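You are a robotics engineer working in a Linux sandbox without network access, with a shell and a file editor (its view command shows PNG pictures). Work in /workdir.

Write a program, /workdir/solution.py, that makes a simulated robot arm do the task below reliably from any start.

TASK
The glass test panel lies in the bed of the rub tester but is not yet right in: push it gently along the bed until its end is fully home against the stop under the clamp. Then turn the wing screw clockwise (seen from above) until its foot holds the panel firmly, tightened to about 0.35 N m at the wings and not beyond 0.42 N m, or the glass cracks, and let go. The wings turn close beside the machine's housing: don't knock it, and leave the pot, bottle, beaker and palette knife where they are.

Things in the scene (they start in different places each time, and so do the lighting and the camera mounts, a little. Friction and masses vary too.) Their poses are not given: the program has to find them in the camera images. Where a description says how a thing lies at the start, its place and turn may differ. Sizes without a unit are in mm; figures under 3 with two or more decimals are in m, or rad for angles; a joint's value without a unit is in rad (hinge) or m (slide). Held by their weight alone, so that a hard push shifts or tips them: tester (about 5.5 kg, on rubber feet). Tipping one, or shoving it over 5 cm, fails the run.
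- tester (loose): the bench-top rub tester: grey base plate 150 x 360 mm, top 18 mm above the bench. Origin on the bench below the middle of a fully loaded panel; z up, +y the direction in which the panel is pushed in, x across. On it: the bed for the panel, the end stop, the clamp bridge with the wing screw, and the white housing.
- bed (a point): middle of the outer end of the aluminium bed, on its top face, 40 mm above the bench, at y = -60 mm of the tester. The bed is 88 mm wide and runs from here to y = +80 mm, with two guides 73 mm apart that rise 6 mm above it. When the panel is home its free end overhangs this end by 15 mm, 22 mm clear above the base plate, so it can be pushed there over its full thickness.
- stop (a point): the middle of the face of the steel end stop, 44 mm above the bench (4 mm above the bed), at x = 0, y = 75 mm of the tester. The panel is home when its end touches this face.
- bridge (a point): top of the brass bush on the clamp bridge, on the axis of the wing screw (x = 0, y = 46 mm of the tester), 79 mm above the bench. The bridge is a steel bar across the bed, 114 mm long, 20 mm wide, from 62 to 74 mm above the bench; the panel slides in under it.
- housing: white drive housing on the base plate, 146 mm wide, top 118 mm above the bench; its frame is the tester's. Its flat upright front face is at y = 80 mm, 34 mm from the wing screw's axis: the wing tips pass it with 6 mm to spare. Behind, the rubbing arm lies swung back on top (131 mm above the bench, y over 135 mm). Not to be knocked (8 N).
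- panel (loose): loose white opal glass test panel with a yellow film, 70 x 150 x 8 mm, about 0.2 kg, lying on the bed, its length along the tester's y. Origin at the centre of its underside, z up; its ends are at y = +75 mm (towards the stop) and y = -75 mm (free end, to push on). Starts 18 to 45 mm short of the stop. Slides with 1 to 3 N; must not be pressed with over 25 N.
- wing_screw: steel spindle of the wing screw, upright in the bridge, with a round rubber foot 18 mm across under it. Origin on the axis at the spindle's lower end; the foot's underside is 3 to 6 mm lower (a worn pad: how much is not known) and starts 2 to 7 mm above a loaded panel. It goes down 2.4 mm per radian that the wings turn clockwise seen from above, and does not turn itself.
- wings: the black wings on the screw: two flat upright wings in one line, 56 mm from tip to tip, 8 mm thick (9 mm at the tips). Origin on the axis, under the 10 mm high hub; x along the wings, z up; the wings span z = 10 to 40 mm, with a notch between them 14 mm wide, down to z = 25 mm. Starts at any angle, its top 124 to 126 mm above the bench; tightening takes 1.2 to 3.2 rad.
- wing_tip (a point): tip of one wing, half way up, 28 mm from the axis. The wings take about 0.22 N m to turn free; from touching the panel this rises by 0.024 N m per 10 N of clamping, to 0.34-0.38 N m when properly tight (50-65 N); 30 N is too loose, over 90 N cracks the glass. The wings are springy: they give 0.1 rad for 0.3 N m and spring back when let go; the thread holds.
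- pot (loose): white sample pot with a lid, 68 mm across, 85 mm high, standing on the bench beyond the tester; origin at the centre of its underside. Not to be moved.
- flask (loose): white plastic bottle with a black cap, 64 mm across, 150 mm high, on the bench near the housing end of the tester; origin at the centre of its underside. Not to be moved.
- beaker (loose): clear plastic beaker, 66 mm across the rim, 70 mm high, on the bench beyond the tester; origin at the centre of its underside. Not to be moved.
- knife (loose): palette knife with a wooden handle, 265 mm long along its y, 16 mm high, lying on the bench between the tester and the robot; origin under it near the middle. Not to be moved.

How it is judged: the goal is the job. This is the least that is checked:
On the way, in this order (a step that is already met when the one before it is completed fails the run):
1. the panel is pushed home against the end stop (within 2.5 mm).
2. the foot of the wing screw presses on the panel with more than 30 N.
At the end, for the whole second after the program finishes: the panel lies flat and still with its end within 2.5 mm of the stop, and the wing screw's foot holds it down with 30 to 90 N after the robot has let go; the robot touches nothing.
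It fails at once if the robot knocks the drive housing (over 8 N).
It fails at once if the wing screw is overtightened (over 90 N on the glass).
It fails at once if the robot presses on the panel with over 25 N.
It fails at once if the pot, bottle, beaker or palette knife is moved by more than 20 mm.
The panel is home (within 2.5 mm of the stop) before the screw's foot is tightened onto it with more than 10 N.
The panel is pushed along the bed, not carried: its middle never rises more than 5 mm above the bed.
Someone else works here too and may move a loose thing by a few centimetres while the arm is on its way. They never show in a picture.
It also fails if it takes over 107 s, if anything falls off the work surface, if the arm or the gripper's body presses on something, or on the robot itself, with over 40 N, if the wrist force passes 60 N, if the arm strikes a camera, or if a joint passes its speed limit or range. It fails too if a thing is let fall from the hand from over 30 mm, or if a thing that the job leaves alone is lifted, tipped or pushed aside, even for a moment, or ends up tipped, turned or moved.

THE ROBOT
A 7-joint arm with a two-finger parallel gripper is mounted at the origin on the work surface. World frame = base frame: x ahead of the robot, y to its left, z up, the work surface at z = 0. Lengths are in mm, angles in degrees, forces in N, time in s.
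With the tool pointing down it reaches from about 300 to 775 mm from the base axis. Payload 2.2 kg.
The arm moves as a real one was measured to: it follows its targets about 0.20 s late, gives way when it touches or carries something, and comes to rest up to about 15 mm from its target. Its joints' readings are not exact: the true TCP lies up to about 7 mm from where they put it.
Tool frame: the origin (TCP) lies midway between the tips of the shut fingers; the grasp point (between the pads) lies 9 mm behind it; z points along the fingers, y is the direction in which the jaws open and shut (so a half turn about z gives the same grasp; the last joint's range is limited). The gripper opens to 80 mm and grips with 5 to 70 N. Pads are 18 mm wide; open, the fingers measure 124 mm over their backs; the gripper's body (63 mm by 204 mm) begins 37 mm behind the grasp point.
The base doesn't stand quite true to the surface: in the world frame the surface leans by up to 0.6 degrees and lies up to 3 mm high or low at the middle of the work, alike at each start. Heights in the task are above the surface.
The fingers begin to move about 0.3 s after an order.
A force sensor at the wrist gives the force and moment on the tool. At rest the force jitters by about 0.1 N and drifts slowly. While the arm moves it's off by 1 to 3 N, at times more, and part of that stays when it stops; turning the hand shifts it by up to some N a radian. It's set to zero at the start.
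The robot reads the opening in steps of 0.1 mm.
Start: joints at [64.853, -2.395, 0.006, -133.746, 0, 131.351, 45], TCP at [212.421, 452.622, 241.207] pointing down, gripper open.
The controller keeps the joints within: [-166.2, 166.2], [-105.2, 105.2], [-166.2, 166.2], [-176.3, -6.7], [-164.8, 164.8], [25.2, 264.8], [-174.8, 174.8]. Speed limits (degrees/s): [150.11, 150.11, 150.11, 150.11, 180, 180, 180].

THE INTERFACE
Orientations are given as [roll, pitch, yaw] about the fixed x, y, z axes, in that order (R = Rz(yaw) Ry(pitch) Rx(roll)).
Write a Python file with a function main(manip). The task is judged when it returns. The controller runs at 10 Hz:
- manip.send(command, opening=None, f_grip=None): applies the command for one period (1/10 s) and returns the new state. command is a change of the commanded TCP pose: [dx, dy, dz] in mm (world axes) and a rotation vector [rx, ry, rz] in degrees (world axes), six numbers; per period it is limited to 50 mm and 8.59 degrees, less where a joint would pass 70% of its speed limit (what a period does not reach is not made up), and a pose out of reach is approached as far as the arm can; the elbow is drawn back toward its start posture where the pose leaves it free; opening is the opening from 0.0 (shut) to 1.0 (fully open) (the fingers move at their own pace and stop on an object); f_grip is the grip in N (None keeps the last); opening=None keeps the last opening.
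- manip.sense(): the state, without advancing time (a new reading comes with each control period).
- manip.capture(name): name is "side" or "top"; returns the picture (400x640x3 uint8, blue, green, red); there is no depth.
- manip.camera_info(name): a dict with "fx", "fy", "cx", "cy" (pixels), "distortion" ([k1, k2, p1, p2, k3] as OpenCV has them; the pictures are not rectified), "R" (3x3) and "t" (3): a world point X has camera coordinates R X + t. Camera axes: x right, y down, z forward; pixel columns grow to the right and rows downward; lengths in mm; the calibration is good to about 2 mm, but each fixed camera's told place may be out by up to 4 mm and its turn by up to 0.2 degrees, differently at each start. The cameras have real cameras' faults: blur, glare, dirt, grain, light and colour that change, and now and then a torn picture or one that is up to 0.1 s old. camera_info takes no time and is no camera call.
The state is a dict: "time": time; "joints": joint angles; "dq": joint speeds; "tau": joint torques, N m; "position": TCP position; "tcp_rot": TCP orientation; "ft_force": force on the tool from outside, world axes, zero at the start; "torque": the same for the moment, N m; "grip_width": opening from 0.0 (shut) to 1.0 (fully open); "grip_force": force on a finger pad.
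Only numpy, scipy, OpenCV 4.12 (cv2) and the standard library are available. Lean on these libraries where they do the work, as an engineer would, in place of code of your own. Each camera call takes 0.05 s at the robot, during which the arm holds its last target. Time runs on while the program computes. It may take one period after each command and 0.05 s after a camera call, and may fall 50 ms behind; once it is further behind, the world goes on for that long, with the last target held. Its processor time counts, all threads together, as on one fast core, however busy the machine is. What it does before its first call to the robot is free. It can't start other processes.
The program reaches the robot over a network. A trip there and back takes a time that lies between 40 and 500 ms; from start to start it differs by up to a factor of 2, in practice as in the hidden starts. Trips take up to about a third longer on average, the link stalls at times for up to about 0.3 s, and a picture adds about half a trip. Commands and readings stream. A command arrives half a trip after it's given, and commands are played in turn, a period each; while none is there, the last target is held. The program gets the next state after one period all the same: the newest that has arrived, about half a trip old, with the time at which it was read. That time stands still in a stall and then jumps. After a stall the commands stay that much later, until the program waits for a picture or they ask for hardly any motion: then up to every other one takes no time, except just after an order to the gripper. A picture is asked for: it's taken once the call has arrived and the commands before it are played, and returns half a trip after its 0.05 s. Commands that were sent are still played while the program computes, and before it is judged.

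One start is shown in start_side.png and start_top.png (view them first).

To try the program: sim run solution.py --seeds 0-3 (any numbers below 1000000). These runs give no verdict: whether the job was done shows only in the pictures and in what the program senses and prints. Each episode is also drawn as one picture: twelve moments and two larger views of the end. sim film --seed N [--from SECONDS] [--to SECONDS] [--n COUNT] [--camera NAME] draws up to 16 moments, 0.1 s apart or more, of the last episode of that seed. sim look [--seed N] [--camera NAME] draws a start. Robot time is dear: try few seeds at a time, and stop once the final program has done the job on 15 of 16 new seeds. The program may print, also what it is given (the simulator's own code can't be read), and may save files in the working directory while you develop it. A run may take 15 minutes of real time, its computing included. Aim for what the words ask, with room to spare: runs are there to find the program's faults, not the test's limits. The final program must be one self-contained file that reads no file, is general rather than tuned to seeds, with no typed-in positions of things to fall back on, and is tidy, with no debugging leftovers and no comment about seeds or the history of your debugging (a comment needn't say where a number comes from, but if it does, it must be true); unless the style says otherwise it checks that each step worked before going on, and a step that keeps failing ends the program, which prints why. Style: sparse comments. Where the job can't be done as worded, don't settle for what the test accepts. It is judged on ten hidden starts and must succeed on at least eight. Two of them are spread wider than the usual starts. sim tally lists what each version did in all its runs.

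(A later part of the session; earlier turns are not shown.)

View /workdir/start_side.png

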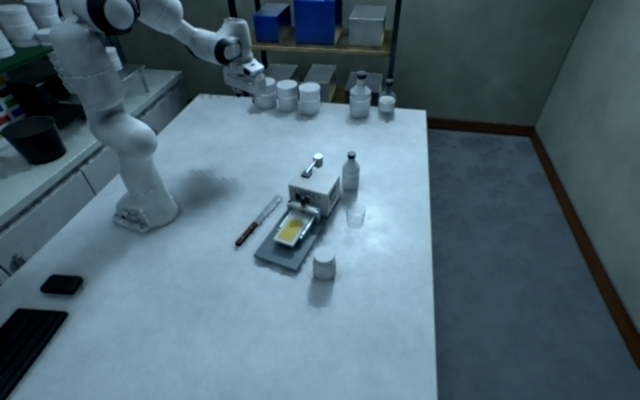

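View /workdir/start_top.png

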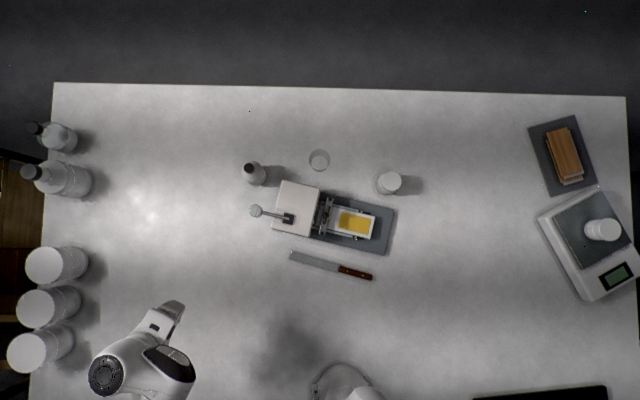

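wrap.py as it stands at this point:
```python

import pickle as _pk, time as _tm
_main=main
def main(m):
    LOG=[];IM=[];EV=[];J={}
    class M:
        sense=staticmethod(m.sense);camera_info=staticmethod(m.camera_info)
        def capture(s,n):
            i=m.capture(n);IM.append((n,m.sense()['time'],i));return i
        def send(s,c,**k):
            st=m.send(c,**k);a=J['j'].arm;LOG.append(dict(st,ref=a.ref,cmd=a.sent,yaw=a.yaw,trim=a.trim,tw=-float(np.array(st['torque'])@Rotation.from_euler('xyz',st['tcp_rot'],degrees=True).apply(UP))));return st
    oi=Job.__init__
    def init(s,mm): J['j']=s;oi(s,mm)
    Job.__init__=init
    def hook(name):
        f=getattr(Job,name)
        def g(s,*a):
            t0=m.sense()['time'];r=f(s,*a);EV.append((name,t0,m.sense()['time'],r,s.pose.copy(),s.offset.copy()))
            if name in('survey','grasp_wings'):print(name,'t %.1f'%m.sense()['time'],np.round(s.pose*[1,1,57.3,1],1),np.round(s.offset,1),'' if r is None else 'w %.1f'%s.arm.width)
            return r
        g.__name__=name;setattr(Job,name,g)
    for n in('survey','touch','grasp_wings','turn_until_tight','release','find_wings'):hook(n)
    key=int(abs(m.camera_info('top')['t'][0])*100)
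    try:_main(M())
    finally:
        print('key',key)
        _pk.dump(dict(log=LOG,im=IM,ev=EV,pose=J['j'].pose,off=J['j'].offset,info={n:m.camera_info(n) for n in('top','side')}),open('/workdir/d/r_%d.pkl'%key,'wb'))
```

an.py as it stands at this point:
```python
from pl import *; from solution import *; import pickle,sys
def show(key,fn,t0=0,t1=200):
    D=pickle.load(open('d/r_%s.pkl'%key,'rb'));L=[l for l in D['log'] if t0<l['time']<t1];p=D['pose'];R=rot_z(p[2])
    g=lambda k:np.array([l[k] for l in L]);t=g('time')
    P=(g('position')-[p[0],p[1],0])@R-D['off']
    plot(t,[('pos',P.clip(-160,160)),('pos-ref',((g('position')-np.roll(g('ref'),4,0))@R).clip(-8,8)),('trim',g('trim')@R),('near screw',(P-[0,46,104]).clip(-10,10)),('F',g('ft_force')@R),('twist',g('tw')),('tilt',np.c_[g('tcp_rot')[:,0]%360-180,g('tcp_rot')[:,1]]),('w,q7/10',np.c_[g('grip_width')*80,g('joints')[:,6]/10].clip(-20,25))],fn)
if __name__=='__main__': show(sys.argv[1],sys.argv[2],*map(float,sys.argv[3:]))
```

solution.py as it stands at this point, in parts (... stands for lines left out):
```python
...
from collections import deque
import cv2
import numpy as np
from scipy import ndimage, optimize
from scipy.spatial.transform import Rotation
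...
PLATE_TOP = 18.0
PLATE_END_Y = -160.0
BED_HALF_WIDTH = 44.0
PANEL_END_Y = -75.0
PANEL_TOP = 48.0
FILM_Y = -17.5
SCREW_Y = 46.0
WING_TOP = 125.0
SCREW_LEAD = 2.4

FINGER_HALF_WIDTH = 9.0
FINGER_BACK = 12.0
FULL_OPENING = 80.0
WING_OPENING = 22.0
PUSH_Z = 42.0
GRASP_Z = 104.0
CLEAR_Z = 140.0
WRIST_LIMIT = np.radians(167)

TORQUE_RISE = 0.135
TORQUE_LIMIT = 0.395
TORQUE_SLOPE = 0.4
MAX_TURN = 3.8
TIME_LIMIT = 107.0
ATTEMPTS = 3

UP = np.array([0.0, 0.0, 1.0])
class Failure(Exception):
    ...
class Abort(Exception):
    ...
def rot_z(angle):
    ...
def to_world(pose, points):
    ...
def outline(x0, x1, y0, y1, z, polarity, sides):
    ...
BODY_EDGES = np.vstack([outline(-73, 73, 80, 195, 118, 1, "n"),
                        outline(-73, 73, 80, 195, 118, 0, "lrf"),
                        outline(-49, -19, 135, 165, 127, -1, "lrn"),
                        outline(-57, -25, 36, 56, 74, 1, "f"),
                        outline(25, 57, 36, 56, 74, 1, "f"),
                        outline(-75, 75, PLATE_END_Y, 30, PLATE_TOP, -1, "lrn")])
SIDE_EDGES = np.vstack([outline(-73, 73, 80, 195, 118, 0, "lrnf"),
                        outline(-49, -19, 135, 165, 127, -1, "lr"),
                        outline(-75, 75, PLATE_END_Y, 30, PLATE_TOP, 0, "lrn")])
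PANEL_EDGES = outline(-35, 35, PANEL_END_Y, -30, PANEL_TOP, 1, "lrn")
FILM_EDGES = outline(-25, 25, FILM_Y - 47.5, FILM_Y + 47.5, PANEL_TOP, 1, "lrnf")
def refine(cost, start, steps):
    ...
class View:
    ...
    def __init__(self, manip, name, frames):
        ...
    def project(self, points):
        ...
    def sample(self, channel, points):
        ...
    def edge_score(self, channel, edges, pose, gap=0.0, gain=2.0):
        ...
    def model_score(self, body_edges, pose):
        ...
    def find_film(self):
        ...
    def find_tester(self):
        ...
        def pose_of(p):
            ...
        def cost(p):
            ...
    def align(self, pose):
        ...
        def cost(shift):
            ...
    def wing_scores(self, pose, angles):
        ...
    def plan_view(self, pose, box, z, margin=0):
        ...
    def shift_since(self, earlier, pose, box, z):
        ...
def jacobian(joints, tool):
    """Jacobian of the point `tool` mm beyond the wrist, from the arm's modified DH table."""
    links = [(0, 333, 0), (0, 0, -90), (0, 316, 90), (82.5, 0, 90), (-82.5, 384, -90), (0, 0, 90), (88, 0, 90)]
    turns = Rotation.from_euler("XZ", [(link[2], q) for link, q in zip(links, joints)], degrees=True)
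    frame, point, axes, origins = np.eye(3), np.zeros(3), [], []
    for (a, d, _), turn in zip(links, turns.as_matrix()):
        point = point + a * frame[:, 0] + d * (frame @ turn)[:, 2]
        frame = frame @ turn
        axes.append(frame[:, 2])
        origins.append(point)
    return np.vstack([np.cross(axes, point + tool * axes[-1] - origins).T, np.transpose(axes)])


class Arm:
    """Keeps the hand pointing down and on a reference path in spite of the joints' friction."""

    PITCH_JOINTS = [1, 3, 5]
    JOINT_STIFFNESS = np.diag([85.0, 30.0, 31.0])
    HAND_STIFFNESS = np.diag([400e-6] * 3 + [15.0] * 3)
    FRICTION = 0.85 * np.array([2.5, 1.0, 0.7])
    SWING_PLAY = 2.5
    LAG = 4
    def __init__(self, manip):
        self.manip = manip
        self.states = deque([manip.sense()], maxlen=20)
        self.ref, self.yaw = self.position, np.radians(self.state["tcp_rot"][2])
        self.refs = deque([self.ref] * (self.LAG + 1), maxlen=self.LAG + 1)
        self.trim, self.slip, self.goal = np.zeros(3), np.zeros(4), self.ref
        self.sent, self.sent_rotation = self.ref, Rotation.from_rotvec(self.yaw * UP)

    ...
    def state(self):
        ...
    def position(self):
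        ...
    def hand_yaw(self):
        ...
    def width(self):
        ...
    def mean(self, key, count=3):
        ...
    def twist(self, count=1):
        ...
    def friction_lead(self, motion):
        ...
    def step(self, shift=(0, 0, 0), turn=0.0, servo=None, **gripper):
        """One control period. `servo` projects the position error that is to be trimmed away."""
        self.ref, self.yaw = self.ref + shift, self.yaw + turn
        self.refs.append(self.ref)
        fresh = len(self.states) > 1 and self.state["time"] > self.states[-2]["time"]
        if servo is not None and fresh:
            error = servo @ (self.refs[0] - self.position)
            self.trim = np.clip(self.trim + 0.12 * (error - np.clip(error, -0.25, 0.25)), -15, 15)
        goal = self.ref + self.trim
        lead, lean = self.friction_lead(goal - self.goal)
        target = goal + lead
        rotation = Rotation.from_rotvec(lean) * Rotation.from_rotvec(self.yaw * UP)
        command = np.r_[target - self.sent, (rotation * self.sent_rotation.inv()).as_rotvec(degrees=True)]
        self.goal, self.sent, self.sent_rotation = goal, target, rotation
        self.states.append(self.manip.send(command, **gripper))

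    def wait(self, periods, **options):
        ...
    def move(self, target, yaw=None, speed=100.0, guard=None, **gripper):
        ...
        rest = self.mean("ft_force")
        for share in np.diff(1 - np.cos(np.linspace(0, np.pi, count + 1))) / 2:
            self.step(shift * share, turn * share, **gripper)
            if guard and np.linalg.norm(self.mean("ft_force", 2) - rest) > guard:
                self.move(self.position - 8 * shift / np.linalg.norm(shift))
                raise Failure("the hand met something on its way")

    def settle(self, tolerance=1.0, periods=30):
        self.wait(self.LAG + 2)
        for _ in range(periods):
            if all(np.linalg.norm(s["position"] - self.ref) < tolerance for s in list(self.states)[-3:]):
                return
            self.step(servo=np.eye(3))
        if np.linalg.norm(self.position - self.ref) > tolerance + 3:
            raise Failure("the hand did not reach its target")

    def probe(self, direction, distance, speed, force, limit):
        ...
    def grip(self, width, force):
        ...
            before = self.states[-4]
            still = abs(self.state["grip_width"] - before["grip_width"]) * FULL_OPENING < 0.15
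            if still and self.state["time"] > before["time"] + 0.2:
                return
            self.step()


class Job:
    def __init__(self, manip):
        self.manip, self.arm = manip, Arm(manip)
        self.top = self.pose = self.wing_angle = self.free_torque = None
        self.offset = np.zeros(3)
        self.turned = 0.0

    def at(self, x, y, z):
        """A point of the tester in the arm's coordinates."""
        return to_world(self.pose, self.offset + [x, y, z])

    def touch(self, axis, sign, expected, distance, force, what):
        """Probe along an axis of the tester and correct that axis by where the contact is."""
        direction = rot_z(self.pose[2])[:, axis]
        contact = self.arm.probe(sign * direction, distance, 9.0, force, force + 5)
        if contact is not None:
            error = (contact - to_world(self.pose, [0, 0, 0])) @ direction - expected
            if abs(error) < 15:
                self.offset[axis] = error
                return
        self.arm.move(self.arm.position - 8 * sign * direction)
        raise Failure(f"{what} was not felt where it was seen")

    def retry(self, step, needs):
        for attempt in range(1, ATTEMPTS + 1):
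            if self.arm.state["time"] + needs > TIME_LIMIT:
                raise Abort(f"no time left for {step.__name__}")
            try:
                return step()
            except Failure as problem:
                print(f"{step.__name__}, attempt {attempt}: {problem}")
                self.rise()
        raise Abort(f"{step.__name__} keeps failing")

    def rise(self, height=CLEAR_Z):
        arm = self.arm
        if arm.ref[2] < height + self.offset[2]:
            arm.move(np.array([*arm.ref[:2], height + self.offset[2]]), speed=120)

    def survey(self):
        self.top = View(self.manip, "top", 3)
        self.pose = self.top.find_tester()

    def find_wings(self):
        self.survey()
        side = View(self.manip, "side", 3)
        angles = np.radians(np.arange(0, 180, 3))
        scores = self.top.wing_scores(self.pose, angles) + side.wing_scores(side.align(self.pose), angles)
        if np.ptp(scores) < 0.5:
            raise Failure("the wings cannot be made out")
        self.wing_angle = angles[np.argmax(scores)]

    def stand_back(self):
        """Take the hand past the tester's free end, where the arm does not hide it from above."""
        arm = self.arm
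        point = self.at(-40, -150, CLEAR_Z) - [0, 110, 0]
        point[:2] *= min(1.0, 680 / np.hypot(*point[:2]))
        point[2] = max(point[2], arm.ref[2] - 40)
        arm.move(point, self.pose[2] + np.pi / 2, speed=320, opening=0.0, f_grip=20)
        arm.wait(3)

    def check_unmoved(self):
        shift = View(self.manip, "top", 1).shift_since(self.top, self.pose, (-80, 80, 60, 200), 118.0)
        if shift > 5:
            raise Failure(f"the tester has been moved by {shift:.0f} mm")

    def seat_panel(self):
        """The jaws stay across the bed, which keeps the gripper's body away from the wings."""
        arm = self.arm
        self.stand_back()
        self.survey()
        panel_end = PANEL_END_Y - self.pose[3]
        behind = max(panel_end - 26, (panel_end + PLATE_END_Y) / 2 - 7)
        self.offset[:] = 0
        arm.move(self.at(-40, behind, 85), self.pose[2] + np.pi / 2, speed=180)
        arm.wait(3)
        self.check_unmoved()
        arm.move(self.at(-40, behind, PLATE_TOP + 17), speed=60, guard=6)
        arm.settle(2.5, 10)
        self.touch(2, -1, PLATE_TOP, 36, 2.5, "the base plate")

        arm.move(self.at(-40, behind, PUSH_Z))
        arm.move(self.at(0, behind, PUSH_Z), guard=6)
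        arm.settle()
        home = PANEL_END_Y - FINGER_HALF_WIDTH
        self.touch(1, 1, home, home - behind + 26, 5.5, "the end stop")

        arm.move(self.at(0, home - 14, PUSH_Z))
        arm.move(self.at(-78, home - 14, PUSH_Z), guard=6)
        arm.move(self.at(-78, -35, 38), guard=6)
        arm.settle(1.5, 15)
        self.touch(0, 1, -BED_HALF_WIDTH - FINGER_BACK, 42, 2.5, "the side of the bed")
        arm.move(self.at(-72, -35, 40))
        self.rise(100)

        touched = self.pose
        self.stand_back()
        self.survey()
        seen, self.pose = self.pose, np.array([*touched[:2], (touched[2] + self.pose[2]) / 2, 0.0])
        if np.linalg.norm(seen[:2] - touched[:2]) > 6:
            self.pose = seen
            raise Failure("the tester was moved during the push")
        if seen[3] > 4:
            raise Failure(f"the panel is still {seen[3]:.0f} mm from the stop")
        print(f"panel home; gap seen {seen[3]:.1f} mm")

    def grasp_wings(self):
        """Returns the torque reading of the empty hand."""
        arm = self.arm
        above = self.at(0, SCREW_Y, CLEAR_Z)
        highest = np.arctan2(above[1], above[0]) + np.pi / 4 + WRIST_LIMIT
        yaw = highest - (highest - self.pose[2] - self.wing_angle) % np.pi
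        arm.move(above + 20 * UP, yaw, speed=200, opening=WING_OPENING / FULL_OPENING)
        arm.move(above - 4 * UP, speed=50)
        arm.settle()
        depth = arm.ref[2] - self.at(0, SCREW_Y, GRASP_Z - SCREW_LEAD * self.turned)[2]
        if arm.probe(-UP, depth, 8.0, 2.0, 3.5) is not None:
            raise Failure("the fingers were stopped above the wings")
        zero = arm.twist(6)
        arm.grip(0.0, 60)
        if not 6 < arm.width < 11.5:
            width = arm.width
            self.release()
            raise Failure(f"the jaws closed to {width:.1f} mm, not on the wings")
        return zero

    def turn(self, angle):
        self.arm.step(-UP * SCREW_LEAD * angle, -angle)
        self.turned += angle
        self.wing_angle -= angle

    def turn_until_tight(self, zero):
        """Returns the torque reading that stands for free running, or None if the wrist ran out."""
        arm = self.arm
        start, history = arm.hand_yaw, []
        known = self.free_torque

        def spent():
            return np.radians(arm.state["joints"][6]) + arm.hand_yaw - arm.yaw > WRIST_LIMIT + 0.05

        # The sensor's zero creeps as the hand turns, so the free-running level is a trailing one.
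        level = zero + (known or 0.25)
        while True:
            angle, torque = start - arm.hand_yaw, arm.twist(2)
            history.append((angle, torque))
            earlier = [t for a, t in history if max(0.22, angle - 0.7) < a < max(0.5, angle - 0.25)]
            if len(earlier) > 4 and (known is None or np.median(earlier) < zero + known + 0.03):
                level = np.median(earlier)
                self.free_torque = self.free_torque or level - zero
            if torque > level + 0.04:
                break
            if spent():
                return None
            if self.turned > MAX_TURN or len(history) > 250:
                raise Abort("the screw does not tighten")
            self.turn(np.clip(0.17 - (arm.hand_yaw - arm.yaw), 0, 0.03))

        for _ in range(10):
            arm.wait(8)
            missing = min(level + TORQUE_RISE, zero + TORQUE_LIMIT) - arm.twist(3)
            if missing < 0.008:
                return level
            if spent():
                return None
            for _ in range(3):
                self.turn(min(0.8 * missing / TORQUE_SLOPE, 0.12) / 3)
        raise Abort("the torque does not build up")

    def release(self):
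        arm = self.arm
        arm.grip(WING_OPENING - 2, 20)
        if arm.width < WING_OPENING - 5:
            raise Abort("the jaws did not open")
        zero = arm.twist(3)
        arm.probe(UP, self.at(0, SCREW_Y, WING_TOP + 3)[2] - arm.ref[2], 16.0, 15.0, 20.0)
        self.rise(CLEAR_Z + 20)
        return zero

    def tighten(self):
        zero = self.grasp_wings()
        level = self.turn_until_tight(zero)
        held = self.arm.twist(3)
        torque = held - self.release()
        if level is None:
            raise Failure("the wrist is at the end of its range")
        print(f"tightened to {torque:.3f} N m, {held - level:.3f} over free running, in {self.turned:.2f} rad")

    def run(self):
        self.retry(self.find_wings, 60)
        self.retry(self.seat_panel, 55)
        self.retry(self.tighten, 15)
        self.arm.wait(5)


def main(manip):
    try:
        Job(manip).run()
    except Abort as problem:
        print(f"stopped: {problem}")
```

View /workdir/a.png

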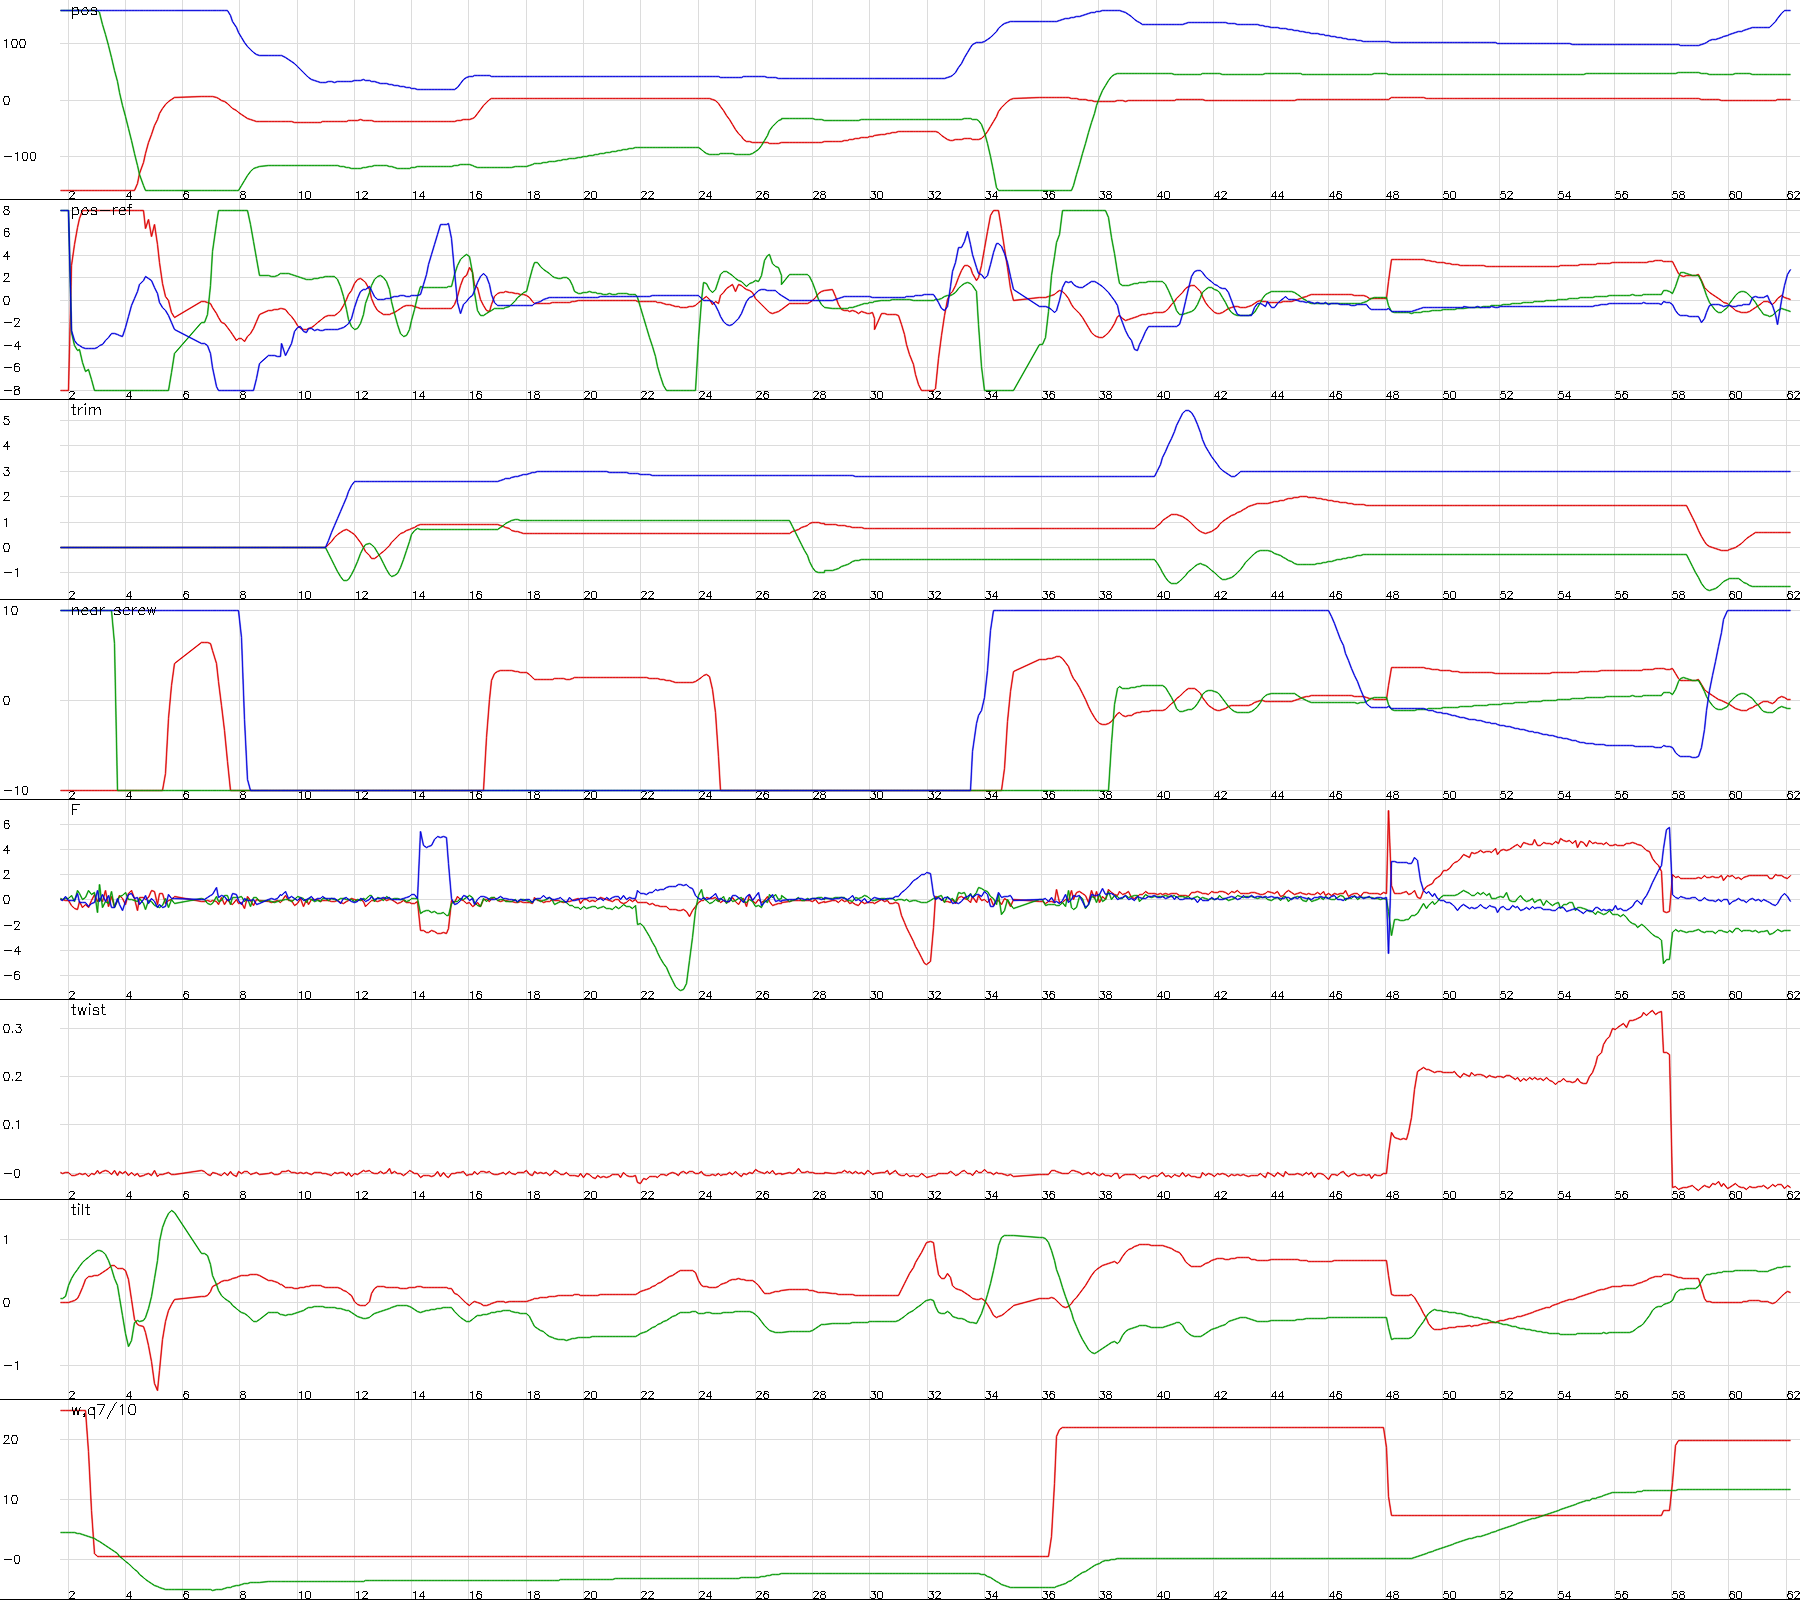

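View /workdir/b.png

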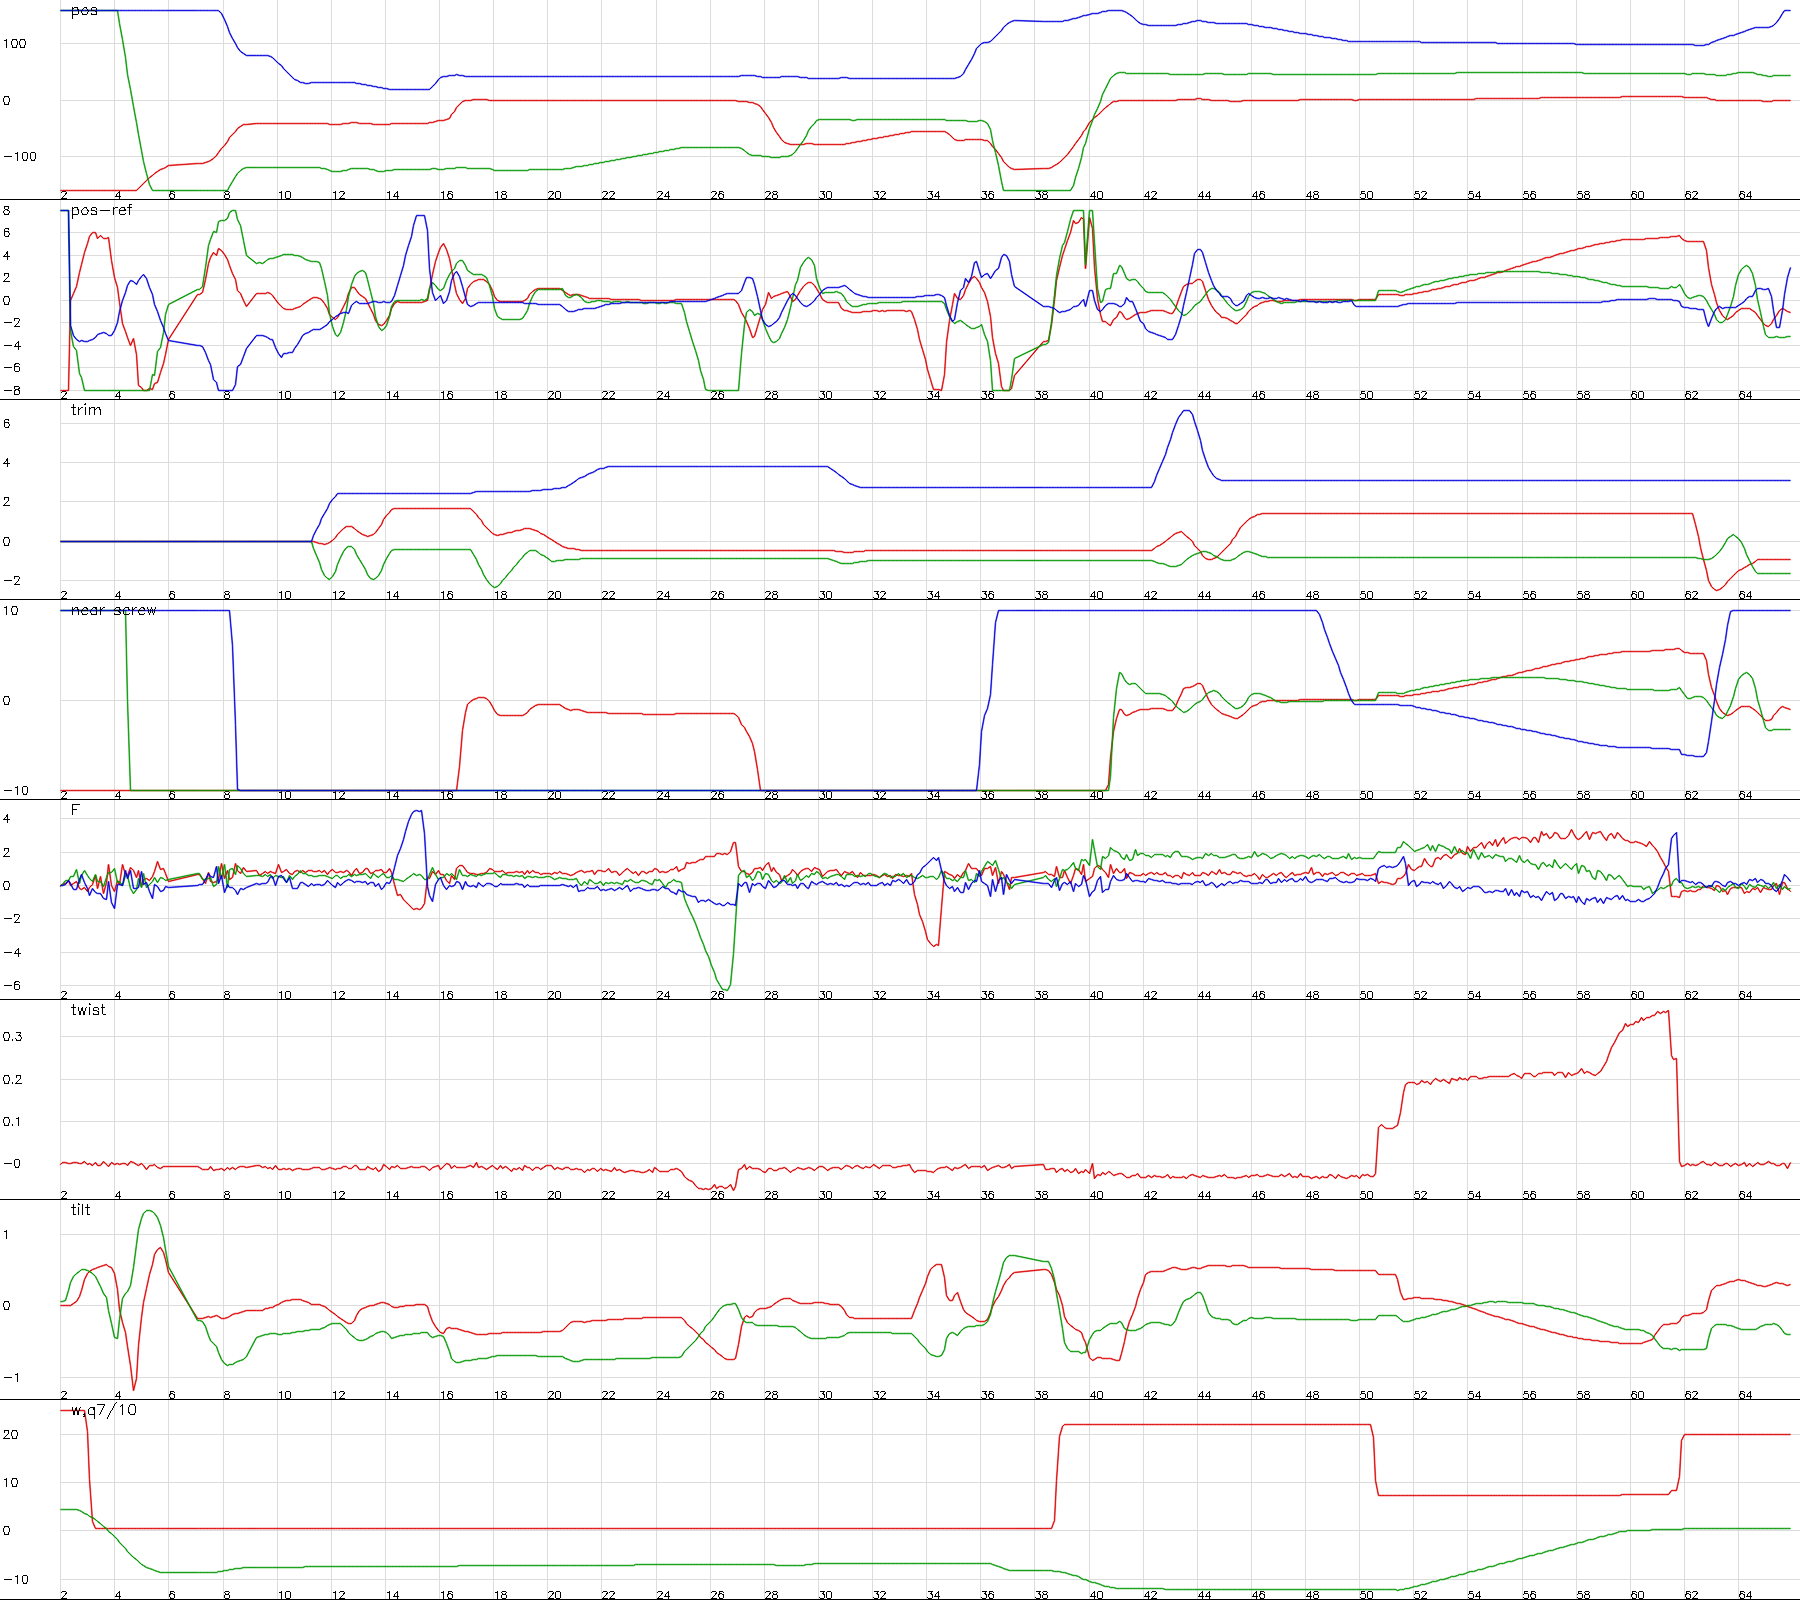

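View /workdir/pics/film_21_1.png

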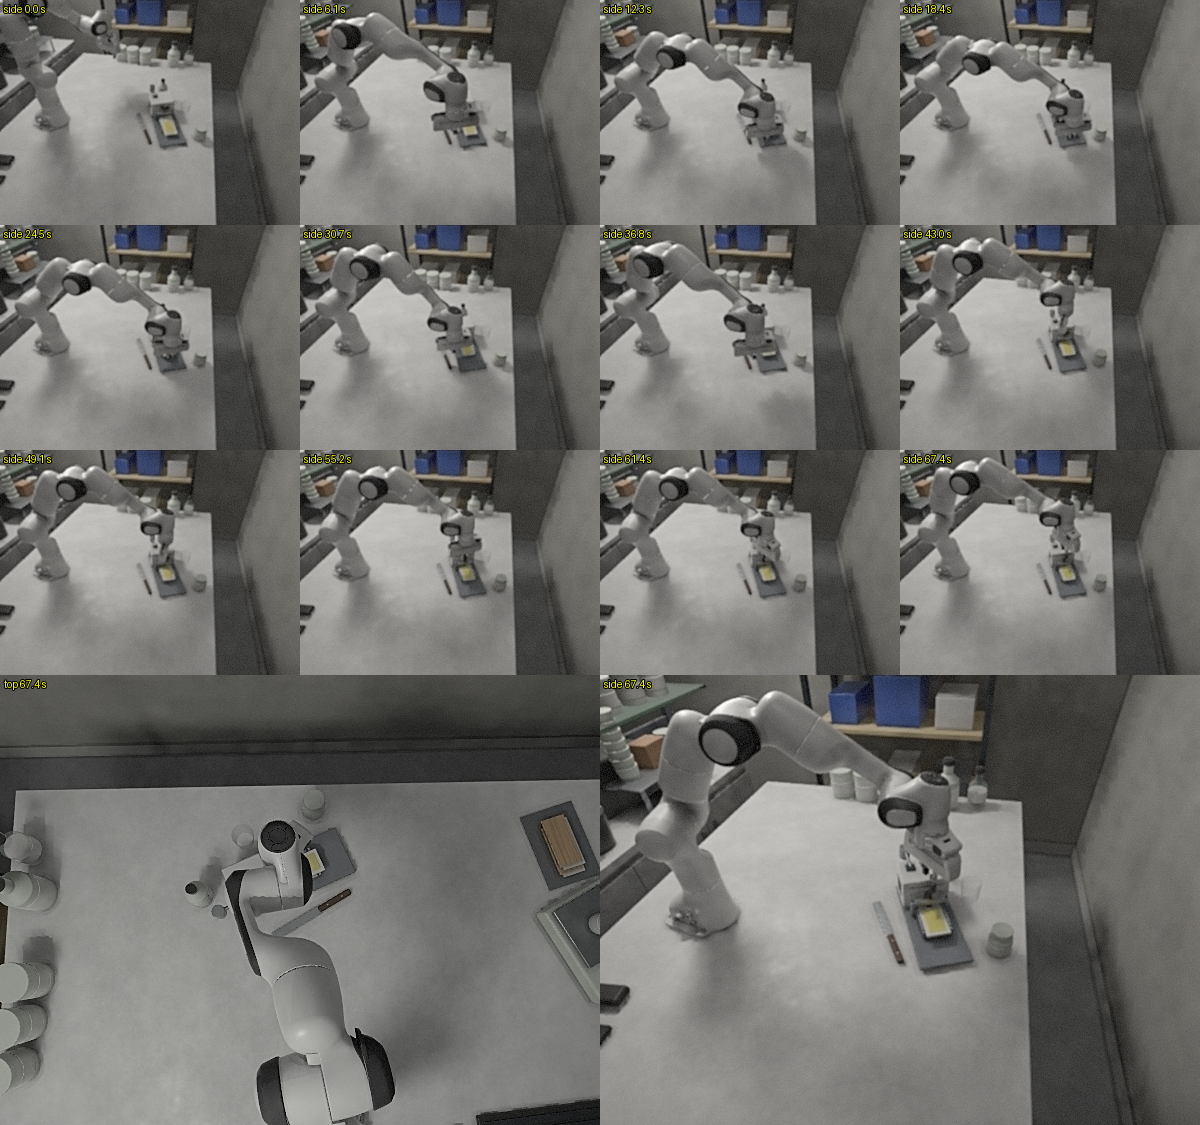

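```bash
cd /workdir; python3 - <<'E'
s=open('solution.py').read()
def rep(a,b):
    global s
    assert s.count(a)==1,a
    s=s.replace(a,b)
rep("FINGER_BACK = 12.0","FINGER_BACK = 15.2")
rep("WRIST_LIMIT = np.radians(167)","WRIST_RANGE = np.radians([-164, 170])")
rep("TORQUE_LIMIT = 0.395","TORQUE_LIMIT = 0.385\nTORQUE_RANGE = (0.315, 0.42)")
rep("TORQUE_RISE = 0.135","TORQUE_RISE = 0.13")
rep("SWING_PLAY = 2.5","SWING_PLAY = 1.8\n    SAG = 2.8")
rep("self.trim, self.slip, self.goal = np.zeros(3), np.zeros(4), self.ref","self.trim, self.slip = self.SAG * UP, np.zeros(4)")
rep('''        if servo is not None and fresh:
            error = servo @ (self.refs[0] - self.position)
            self.trim = np.clip(self.trim + 0.12 * (error - np.clip(error, -0.25, 0.25)), -15, 15)
        goal = self.ref + self.trim
        lead, lean = self.friction_lead(goal - self.goal)
        target = goal + lead
''','''        nudge = np.zeros(3)
        if servo is not None and fresh:
            error = servo @ (self.refs[0] - self.position)
            nudge = 0.1 * (error - np.clip(error, -0.25, 0.25))
            self.trim = np.clip(self.trim + nudge, -15, 15)
        lead, lean = self.friction_lead(shift + 0.35 * nudge)
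        target = self.ref + self.trim + lead
''')
rep("self.goal, self.sent, self.sent_rotation = goal, target, rotation","self.sent, self.sent_rotation = target, rotation")
rep("def settle(self, tolerance=1.0, periods=30)","def settle(self, tolerance=1.2, periods=25)")
rep("tolerance + 3:","tolerance + 4:")
s=s[:s.index("class Job:")]+'''class Job:
    def __init__(self, manip):
        self.manip, self.arm = manip, Arm(manip)
        self.start = self.arm.ref, self.arm.yaw
        self.top = self.pose = self.side_shift = self.wing_angle = self.free_torque = None
        self.offset = np.zeros(3)
        self.turned = 0.0

    def at(self, x, y, z):
        """A point of the tester in the arm's coordinates."""
        return to_world(self.pose, self.offset + [x, y, z])

    def touch(self, axis, sign, expected, distance, force, what):
        """Probe along an axis of the tester and correct that axis by where the contact is."""
        direction = rot_z(self.pose[2])[:, axis]
        contact = self.arm.probe(sign * direction, distance, 9.0, force, force + 5)
        if contact is not None:
            error = (contact - to_world(self.pose, [0, 0, 0])) @ direction - expected
            if abs(error - self.offset[axis]) < 16:
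                self.offset[axis] = error
                return
        self.arm.move(self.arm.position - 8 * sign * direction)
        raise Failure(f"{what} was not felt where it was seen")

    def retry(self, step, needs, recover=None):
        for attempt in range(ATTEMPTS):
            self.require_time(needs)
            try:
                if attempt and recover:
                    recover()
                return step()
            except Failure as problem:
                print(f"{step.__name__}, attempt {attempt + 1}: {problem}")
                self.rise(CLEAR_Z)
        raise Abort(f"{step.__name__} keeps failing")

    def require_time(self, seconds):
        if self.arm.state["time"] + seconds > TIME_LIMIT:
            raise Abort("there is not enough time left")

    def rise(self, height):
        arm = self.arm
        if arm.ref[2] < height + self.offset[2]:
            arm.move(np.array([*arm.ref[:2], height + self.offset[2]]), speed=120)

    def survey(self):
        self.top = View(self.manip, "top", 3)
        self.pose = self.top.find_tester()

    def find_wings(self):
        self.survey()
        side = View(self.manip, "side", 3)
        aligned = side.align(self.pose)
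        self.side_shift = (aligned - self.pose)[:2]
        angles = np.radians(np.arange(0, 180, 3))
        scores = self.top.wing_scores(self.pose, angles) + side.wing_scores(aligned, angles)
        if np.ptp(scores) < 0.5:
            raise Failure("the wings cannot be made out")
        self.wing_angle = angles[np.argmax(scores)]

    def stand_back(self):
        """Take the hand past the tester's free end, where the arm does not hide it from above."""
        arm = self.arm
        point = self.at(-40, -150, CLEAR_Z) - [0, 110, 0]
        point[:2] *= min(1.0, 680 / np.hypot(*point[:2]))
        point[2] = max(point[2], arm.ref[2] - 25)
        arm.move(point, self.pose[2] + np.pi / 2, speed=320, opening=0.0, f_grip=20)
        arm.wait(3)

    def check_home(self):
        if self.pose[3] > 4:
            raise Failure(f"the panel is {self.pose[3]:.0f} mm from the stop")

    def seat_panel(self):
        """The jaws stay across the bed, which keeps the gripper's body away from the wings."""
        arm = self.arm
        self.stand_back()
        self.survey()
        self.offset = rot_z(-self.pose[2]) @ [*(0.4 * self.side_shift), 0]
        behind = PANEL_END_Y - self.pose[3] - 27
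        spot = max(behind, PLATE_END_Y + 16)
        arm.move(self.at(-56, spot, 85), self.pose[2] + np.pi / 2, speed=180)
        arm.wait(3)
        shift = View(self.manip, "top", 1).shift_since(self.top, self.pose, (-80, 80, 60, 200), 118.0)
        if shift > 5:
            raise Failure(f"the tester has been moved by {shift:.0f} mm")
        arm.move(self.at(-56, spot, PLATE_TOP + 15), speed=60, guard=6)
        arm.wait(6)
        self.touch(2, -1, PLATE_TOP, 32, 2.5, "the base plate")

        arm.move(self.at(-56, behind, PUSH_Z))
        arm.move(self.at(0, behind, PUSH_Z), guard=6)
        arm.settle(1.5, 15)
        home = PANEL_END_Y - FINGER_HALF_WIDTH
        self.touch(1, 1, home, home - behind + 28, 5.5, "the end stop")

        arm.move(self.at(0, home - 14, PUSH_Z))
        arm.move(self.at(-80, home - 14, PUSH_Z), guard=6)
        arm.move(self.at(-80, -35, 38), guard=6)
        arm.settle(1.5, 15)
        self.touch(0, 1, -BED_HALF_WIDTH - FINGER_BACK, 42, 2.5, "the side of the bed")
        arm.move(self.at(-75, -35, 40))
        self.rise(100)

        touched = self.pose
        self.stand_back()
        self.survey()
        if np.linalg.norm(self.pose[:2] - touched[:2]) > 6:
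            raise Failure("the tester was moved during the push")
        self.check_home()
        self.pose[:3] = *touched[:2], (touched[2] + self.pose[2]) / 2
        print("the panel is home")

    def check_film_from_side(self):
        """Above the screw the arm hides the tester from the top camera; glare may hide the film."""
        try:
            film = View(self.manip, "side", 1).find_film()
        except Failure:
            return
        shift = np.linalg.norm(film[:2] - self.side_shift - to_world(self.pose, [0, FILM_Y, 0])[:2])
        if shift > 14:
            raise Failure(f"the panel has been moved by {shift:.0f} mm")

    def grasp_wings(self):
        """Returns the torque reading of the empty hand."""
        arm = self.arm
        above = self.at(0, SCREW_Y, CLEAR_Z)
        highest = np.arctan2(above[1], above[0]) + np.pi / 4 - WRIST_RANGE[0]
        yaw = highest - (highest - self.pose[2] - self.wing_angle) % np.pi
        arm.move(above + 20 * UP, yaw, speed=200, opening=WING_OPENING / FULL_OPENING)
        arm.move(above - 2 * UP, speed=50)
        self.check_film_from_side()
        arm.settle(2.0, 15)
        depth = arm.ref[2] - self.at(0, SCREW_Y, GRASP_Z - SCREW_LEAD * self.turned)[2]
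        if arm.probe(-UP, depth, 8.0, 2.0, 3.5) is not None:
            raise Failure("the fingers were stopped above the wings")
        zero = arm.twist(6)
        arm.grip(0.0, 60)
        width = arm.width
        if not 6 < width < 11.5:
            self.release()
            raise Failure(f"the jaws closed to {width:.1f} mm, not on the wings")
        return zero

    def turn(self, angle):
        self.arm.step(-UP * SCREW_LEAD * angle, -angle)
        self.turned += angle
        self.wing_angle -= angle

    def turn_until_tight(self, zero):
        """Returns False if the wrist comes to the end of its range first."""
        arm = self.arm
        start, history, known = arm.hand_yaw, [], self.free_torque

        def lead():
            return arm.hand_yaw - arm.yaw

        def spent():
            return np.radians(arm.state["joints"][6]) + lead() > WRIST_RANGE[1]

        # The sensor's zero creeps as the hand turns, so the free-running level is a trailing one.
        level = zero + (known or 0.24)
        while (torque := arm.twist(2)) < level + 0.04:
            angle = start - arm.hand_yaw
            history.append((angle, torque))
            earlier = [t for a, t in history if max(0.22, angle - 0.7) < a < max(0.5, angle - 0.25)]
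            if len(earlier) > 4 and (known is None or np.median(earlier) < zero + known + 0.02):
                level = np.median(earlier)
                self.free_torque = self.free_torque or level - zero
            if spent():
                return False
            if self.turned > MAX_TURN:
                raise Abort("the screw does not tighten")
            self.require_time(5)
            # Bounding the command's lead bounds the overshoot, however late the readings are.
            self.turn(np.clip((0.1 if known and angle < 0.3 else 0.17) - lead(), 0, 0.03))

        for _ in range(8):
            arm.wait(9)
            missing = min(level + TORQUE_RISE, zero + TORQUE_LIMIT) - arm.twist(3)
            if missing < 0.006:
                return True
            if spent():
                return False
            self.require_time(3)
            for _ in range(3):
                self.turn(min(0.8 * missing / TORQUE_SLOPE, 0.12) / 3)
        raise Abort("the torque does not build up")

    def release(self):
        """Let go and lift clear; returns the torque reading of the empty hand."""
        arm = self.arm
        arm.step((arm.position - arm.ref) * [1, 1, 0])
        arm.grip(WING_OPENING - 2, 20)
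        if arm.width < WING_OPENING - 5:
            print("the jaws are slow to open")
            arm.grip(WING_OPENING, 20)
        zero = arm.twist(3)
        arm.probe(UP, self.at(0, SCREW_Y, WING_TOP)[2] - arm.ref[2], 20.0, 15.0, 20.0)
        self.rise(CLEAR_Z + 20)
        return zero

    def look_again(self):
        self.arm.move(self.at(0, -100, 200), speed=320)
        self.arm.move(*self.start, speed=350)
        self.arm.wait(3)
        self.find_wings()
        self.check_home()

    def tighten(self):
        for _ in range(ATTEMPTS):
            zero = self.grasp_wings()
            try:
                done = self.turn_until_tight(zero)
                torque = self.arm.twist(3)
            finally:
                zero = self.release()
            torque -= zero
            if torque > TORQUE_RANGE[1]:
                raise Abort(f"the screw is too tight at {torque:.3f} N m")
            if done and torque > TORQUE_RANGE[0]:
                print(f"tightened to {torque:.3f} N m in {self.turned:.2f} rad")
                return
            print(f"taking a new grip at {torque:.3f} N m")
            self.require_time(20)
        raise Abort("the screw stays loose")

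    def run(self):
        self.retry(self.find_wings, 60)
        self.retry(self.seat_panel, 55)
        self.retry(self.tighten, 25, self.look_again)
        self.arm.wait(5)


def main(manip):
    try:
        Job(manip).run()
    except Abort as problem:
        print(f"stopped: {problem}")
'''
open('solution.py','w').write(s)
w=open('wrap.py').read()
w=w.replace("    try:_main(M())\n","    try:\n        _main(M());j=J['j'];o=j.pose.copy();print('side',np.round(rot_z(-o[2])[:2,:2]@j.side_shift,1),'T %.1f'%m.sense()['time']);j.stand_back();j.survey();j.pose=o\n")
open('wrap.py','w').write(w)
E
cat > cen.py <<'E'
from solution import *; import pickle,sys
np.set_printoptions(precision=1,suppress=True)
for key in sys.argv[1:]:
    D=pickle.load(open('d/r_%s.pkl'%key,'rb'))
    for e in D['ev']:
        if e[0]!='turn_until_tight':continue
        p,off=e[4],e[5];R=rot_z(p[2]);L=[l for l in D['log'] if e[1]<l['time']<e[2]]
        g=lambda k:np.array([l[k] for l in L])
        P=(g('position')-[p[0],p[1],0])@R-off-[0,46,0];z=P[:,0]+1j*P[:,1];y=np.unwrap(np.radians(g('tcp_rot')[:,2]))
        c=np.linalg.lstsq(np.c_[np.ones(len(y)),np.exp(1j*y)],z,rcond=None)[0]
        tw=g('tw');a=y[0]-y;k=(tw>tw[-1]-.10)&(tw<tw[-1]-.02)
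        G=[x for x in D['ev'] if x[0]=='grasp_wings' and x[2]<=e[1]][-1]
        Q=np.array([(l['position']-[p[0],p[1],0])@R-off-[0,46,0] for l in D['log'] if G[2]-6<l['time']<e[2]+5]);Q=Q[Q[:,2]<126]
        F=np.array([l['ft_force'] for l in D['log'] if G[2]-5<l['time']<G[2]-1.2])
        print(key,'centre',np.array([c[0].real,c[0].imag]),'ecc %.1f'%abs(c[1]),'xy range',Q[:,:2].min(0),Q[:,:2].max(0),'descentF %.1f'%np.ptp(F,axis=0).max(),'tw0 %.2f'%tw[0],'free %.3f'%np.median(tw[(a>.25)&(a<.6)]),'slope %.2f'%np.polyfit(a[k],tw[k],1)[0],'q7',g('joints')[[0,-1],6])
E
cat solution.py wrap.py > dev.py; sim run dev.py --seeds 2-7 | grep -v drawn | tee o.txt; python3 cen.py $(awk '/key/{print $2}' o.txt)
```

```text
seed 2: ran (68.07 s, 0.5 s of it while the program computed)
  peaks (forces smoothed over 0.04 s; joint_speed as a share of its limit): {'wrist_N': 8.63, 'joint_speed': 0.56}
  printed:
    survey t 0.9 [ 446.5 -121.3  -21.3   25.5] [0. 0. 0.] 
    survey t 7.5 [ 446.5 -121.6  -21.3   25.1] [0. 0. 0.] 
    survey t 36.8 [ 446.5 -121.9  -21.3   -1.4] [-0.2 -2.9 -1.3] 
    the panel is home
    grasp_wings t 48.4 [ 446.5 -121.6  -21.3   -1.4] [-0.2 -2.9 -1.3] w 7.4
    tightened to 0.384 N m in 2.86 rad
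    side [ 3.2 -1.3] T 63.4
    survey t 66.7 [ 446.6 -121.9  -21.3   -0.6] [-0.2 -2.9 -1.3] 
    key 6156
seed 3: ran (67.03 s, 0.49 s of it while the program computed)
  peaks (forces smoothed over 0.04 s; joint_speed as a share of its limit): {'wrist_N': 6.96, 'joint_speed': 0.47}
  printed:
    survey t 1.0 [566.2 -95.3   3.5  33.5] [0. 0. 0.] 
    survey t 7.6 [565.4 -95.6   3.3  33.3] [0. 0. 0.] 
    survey t 37.3 [ 5.654e+02 -9.580e+01  3.200e+00  3.000e-01] [ 7.3 -0.   0.1] 
    the panel is home
    grasp_wings t 49.0 [ 5.654e+02 -9.560e+01  3.200e+00  3.000e-01] [ 7.3 -0.   0.1] w 7.3
    tightened to 0.361 N m in 2.17 rad
    side [ 4.3 -3.1] T 62.6
    survey t 65.7 [565.4 -95.7   3.1   0.6] [ 7.3 -0.   0.1] 
    key 8573
seed 4: ran (66.75 s, 0.47 s of it while the program computed)
  peaks (forces smoothed over 0.04 s; joint_speed as a share of its limit): {'wrist_N': 7.1, 'joint_speed': 0.44}
  printed:
    survey t 0.9 [534.2  -4.8 -20.7  32.4] [0. 0. 0.] 
    survey t 6.9 [533.9  -4.5 -21.   32.7] [0. 0. 0.] 
    survey t 37.3 [533.8  -4.8 -20.9  -2.1] [ 7.1  3.4 -0.5] 
    the panel is home
    grasp_wings t 49.0 [533.9  -4.5 -20.9  -2.1] [ 7.1  3.4 -0.5] w 7.4
    tightened to 0.350 N m in 2.15 rad
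    side [ 3.3 -6.6] T 62.5
    survey t 65.4 [533.9  -4.1 -21.   -1.4] [ 7.1  3.4 -0.5] 
    key 8286
seed 5: ran (70.74 s, 0.5 s of it while the program computed)
  peaks (forces smoothed over 0.04 s; joint_speed as a share of its limit): {'wrist_N': 9.02, 'joint_speed': 0.53}
  printed:
    survey t 1.1 [473.3 101.6 -10.7  34.1] [0. 0. 0.] 
    survey t 6.9 [473.2 101.3 -10.7  33.9] [0. 0. 0.] 
    survey t 38.0 [473.1 100.7 -10.6  -0.7] [ 5.7  0.7 -0.7] 
    the panel is home
    grasp_wings t 49.8 [473.2 101.3 -10.7  -0.7] [ 5.7  0.7 -0.7] w 7.4
    tightened to 0.366 N m in 2.56 rad
    side [ 1.9 -3.6] T 65.2
    survey t 69.3 [473.  100.6 -10.6  -1. ] [ 5.7  0.7 -0.7] 
    key 8172
seed 6: ran (67.21 s, 0.47 s of it while the program computed)
  peaks (forces smoothed over 0.04 s; joint_speed as a share of its limit): {'wrist_N': 7.46, 'joint_speed': 0.52}
  printed:
    survey t 0.8 [548.3 -21.9  -6.2  28.4] [0. 0. 0.] 
    survey t 6.7 [548.  -21.6  -5.9  28.7] [0. 0. 0.] 
    survey t 36.9 [548.  -21.8  -5.9   0.9] [ 5.2  0.  -0.2] 
    the panel is home
    grasp_wings t 48.6 [548.  -21.6  -5.9   0.9] [ 5.2  0.  -0.2] w 7.3
    tightened to 0.340 N m in 2.13 rad
    side [ 6.3 -5.9] T 62.1
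    survey t 65.8 [548.1 -21.7  -5.9   0.9] [ 5.2  0.  -0.2] 
    key 6205
seed 7: ran (68.37 s, 0.49 s of it while the program computed)
  peaks (forces smoothed over 0.04 s; joint_speed as a share of its limit): {'wrist_N': 7.85, 'joint_speed': 0.47}
  printed:
    survey t 1.0 [570.9  66.2 -14.3  20.1] [0. 0. 0.] 
    survey t 6.9 [570.9  66.3 -14.3  20.3] [0. 0. 0.] 
    survey t 36.5 [ 5.71e+02  6.69e+01 -1.45e+01 -2.00e-01] [8.8 3.3 0.1] 
    the panel is home
    grasp_wings t 48.2 [ 5.709e+02  6.630e+01 -1.440e+01 -2.000e-01] [8.8 3.3 0.1] w 7.4
    tightened to 0.353 N m in 2.38 rad
    side [ 4.7 -1.5] T 63.8
    survey t 67.0 [571.   66.6 -14.5  -1.1] [8.8 3.3 0.1] 
    key 7935
6 run
6156 centre [-0.9 -0.1] ecc 0.4 xy range [-2.2 -1.5] [-0.4  0.8] descentF 0.6 tw0 -0.01 free 0.226 slope 0.74 q7 [-110.6   49.7]
8573 centre [-1.8  0. ] ecc 1.4 xy range [-4.2 -2.3] [-0.3  0.3] descentF 0.5 tw0 0.05 free 0.224 slope 0.47 q7 [-111.4    7.2]
8286 centre [ 0.3 -0.4] ecc 0.2 xy range [-0.1 -0.5] [0.9 0.6] descentF 0.5 tw0 0.17 free 0.219 slope 0.49 q7 [-87.5  30.7]
8172 centre [-0.  -0.3] ecc 0.1 xy range [-0.1 -2.1] [0.8 0.9] descentF 0.5 tw0 0.11 free 0.221 slope 0.50 q7 [-35.9 108. ]
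6205 centre [-0.1 -0.3] ecc 0.1 xy range [-0.5 -0.5] [0.2 0.3] descentF 0.4 tw0 -0.00 free 0.223 slope 0.41 q7 [-33.7  84.6]
7935 centre [-0.7 -0.4] ecc 0.7 xy range [-1.5 -1.1] [0.2 0.8] descentF 0.6 tw0 0.19 free 0.217 slope 0.46 q7 [-93.4  37.9]
```

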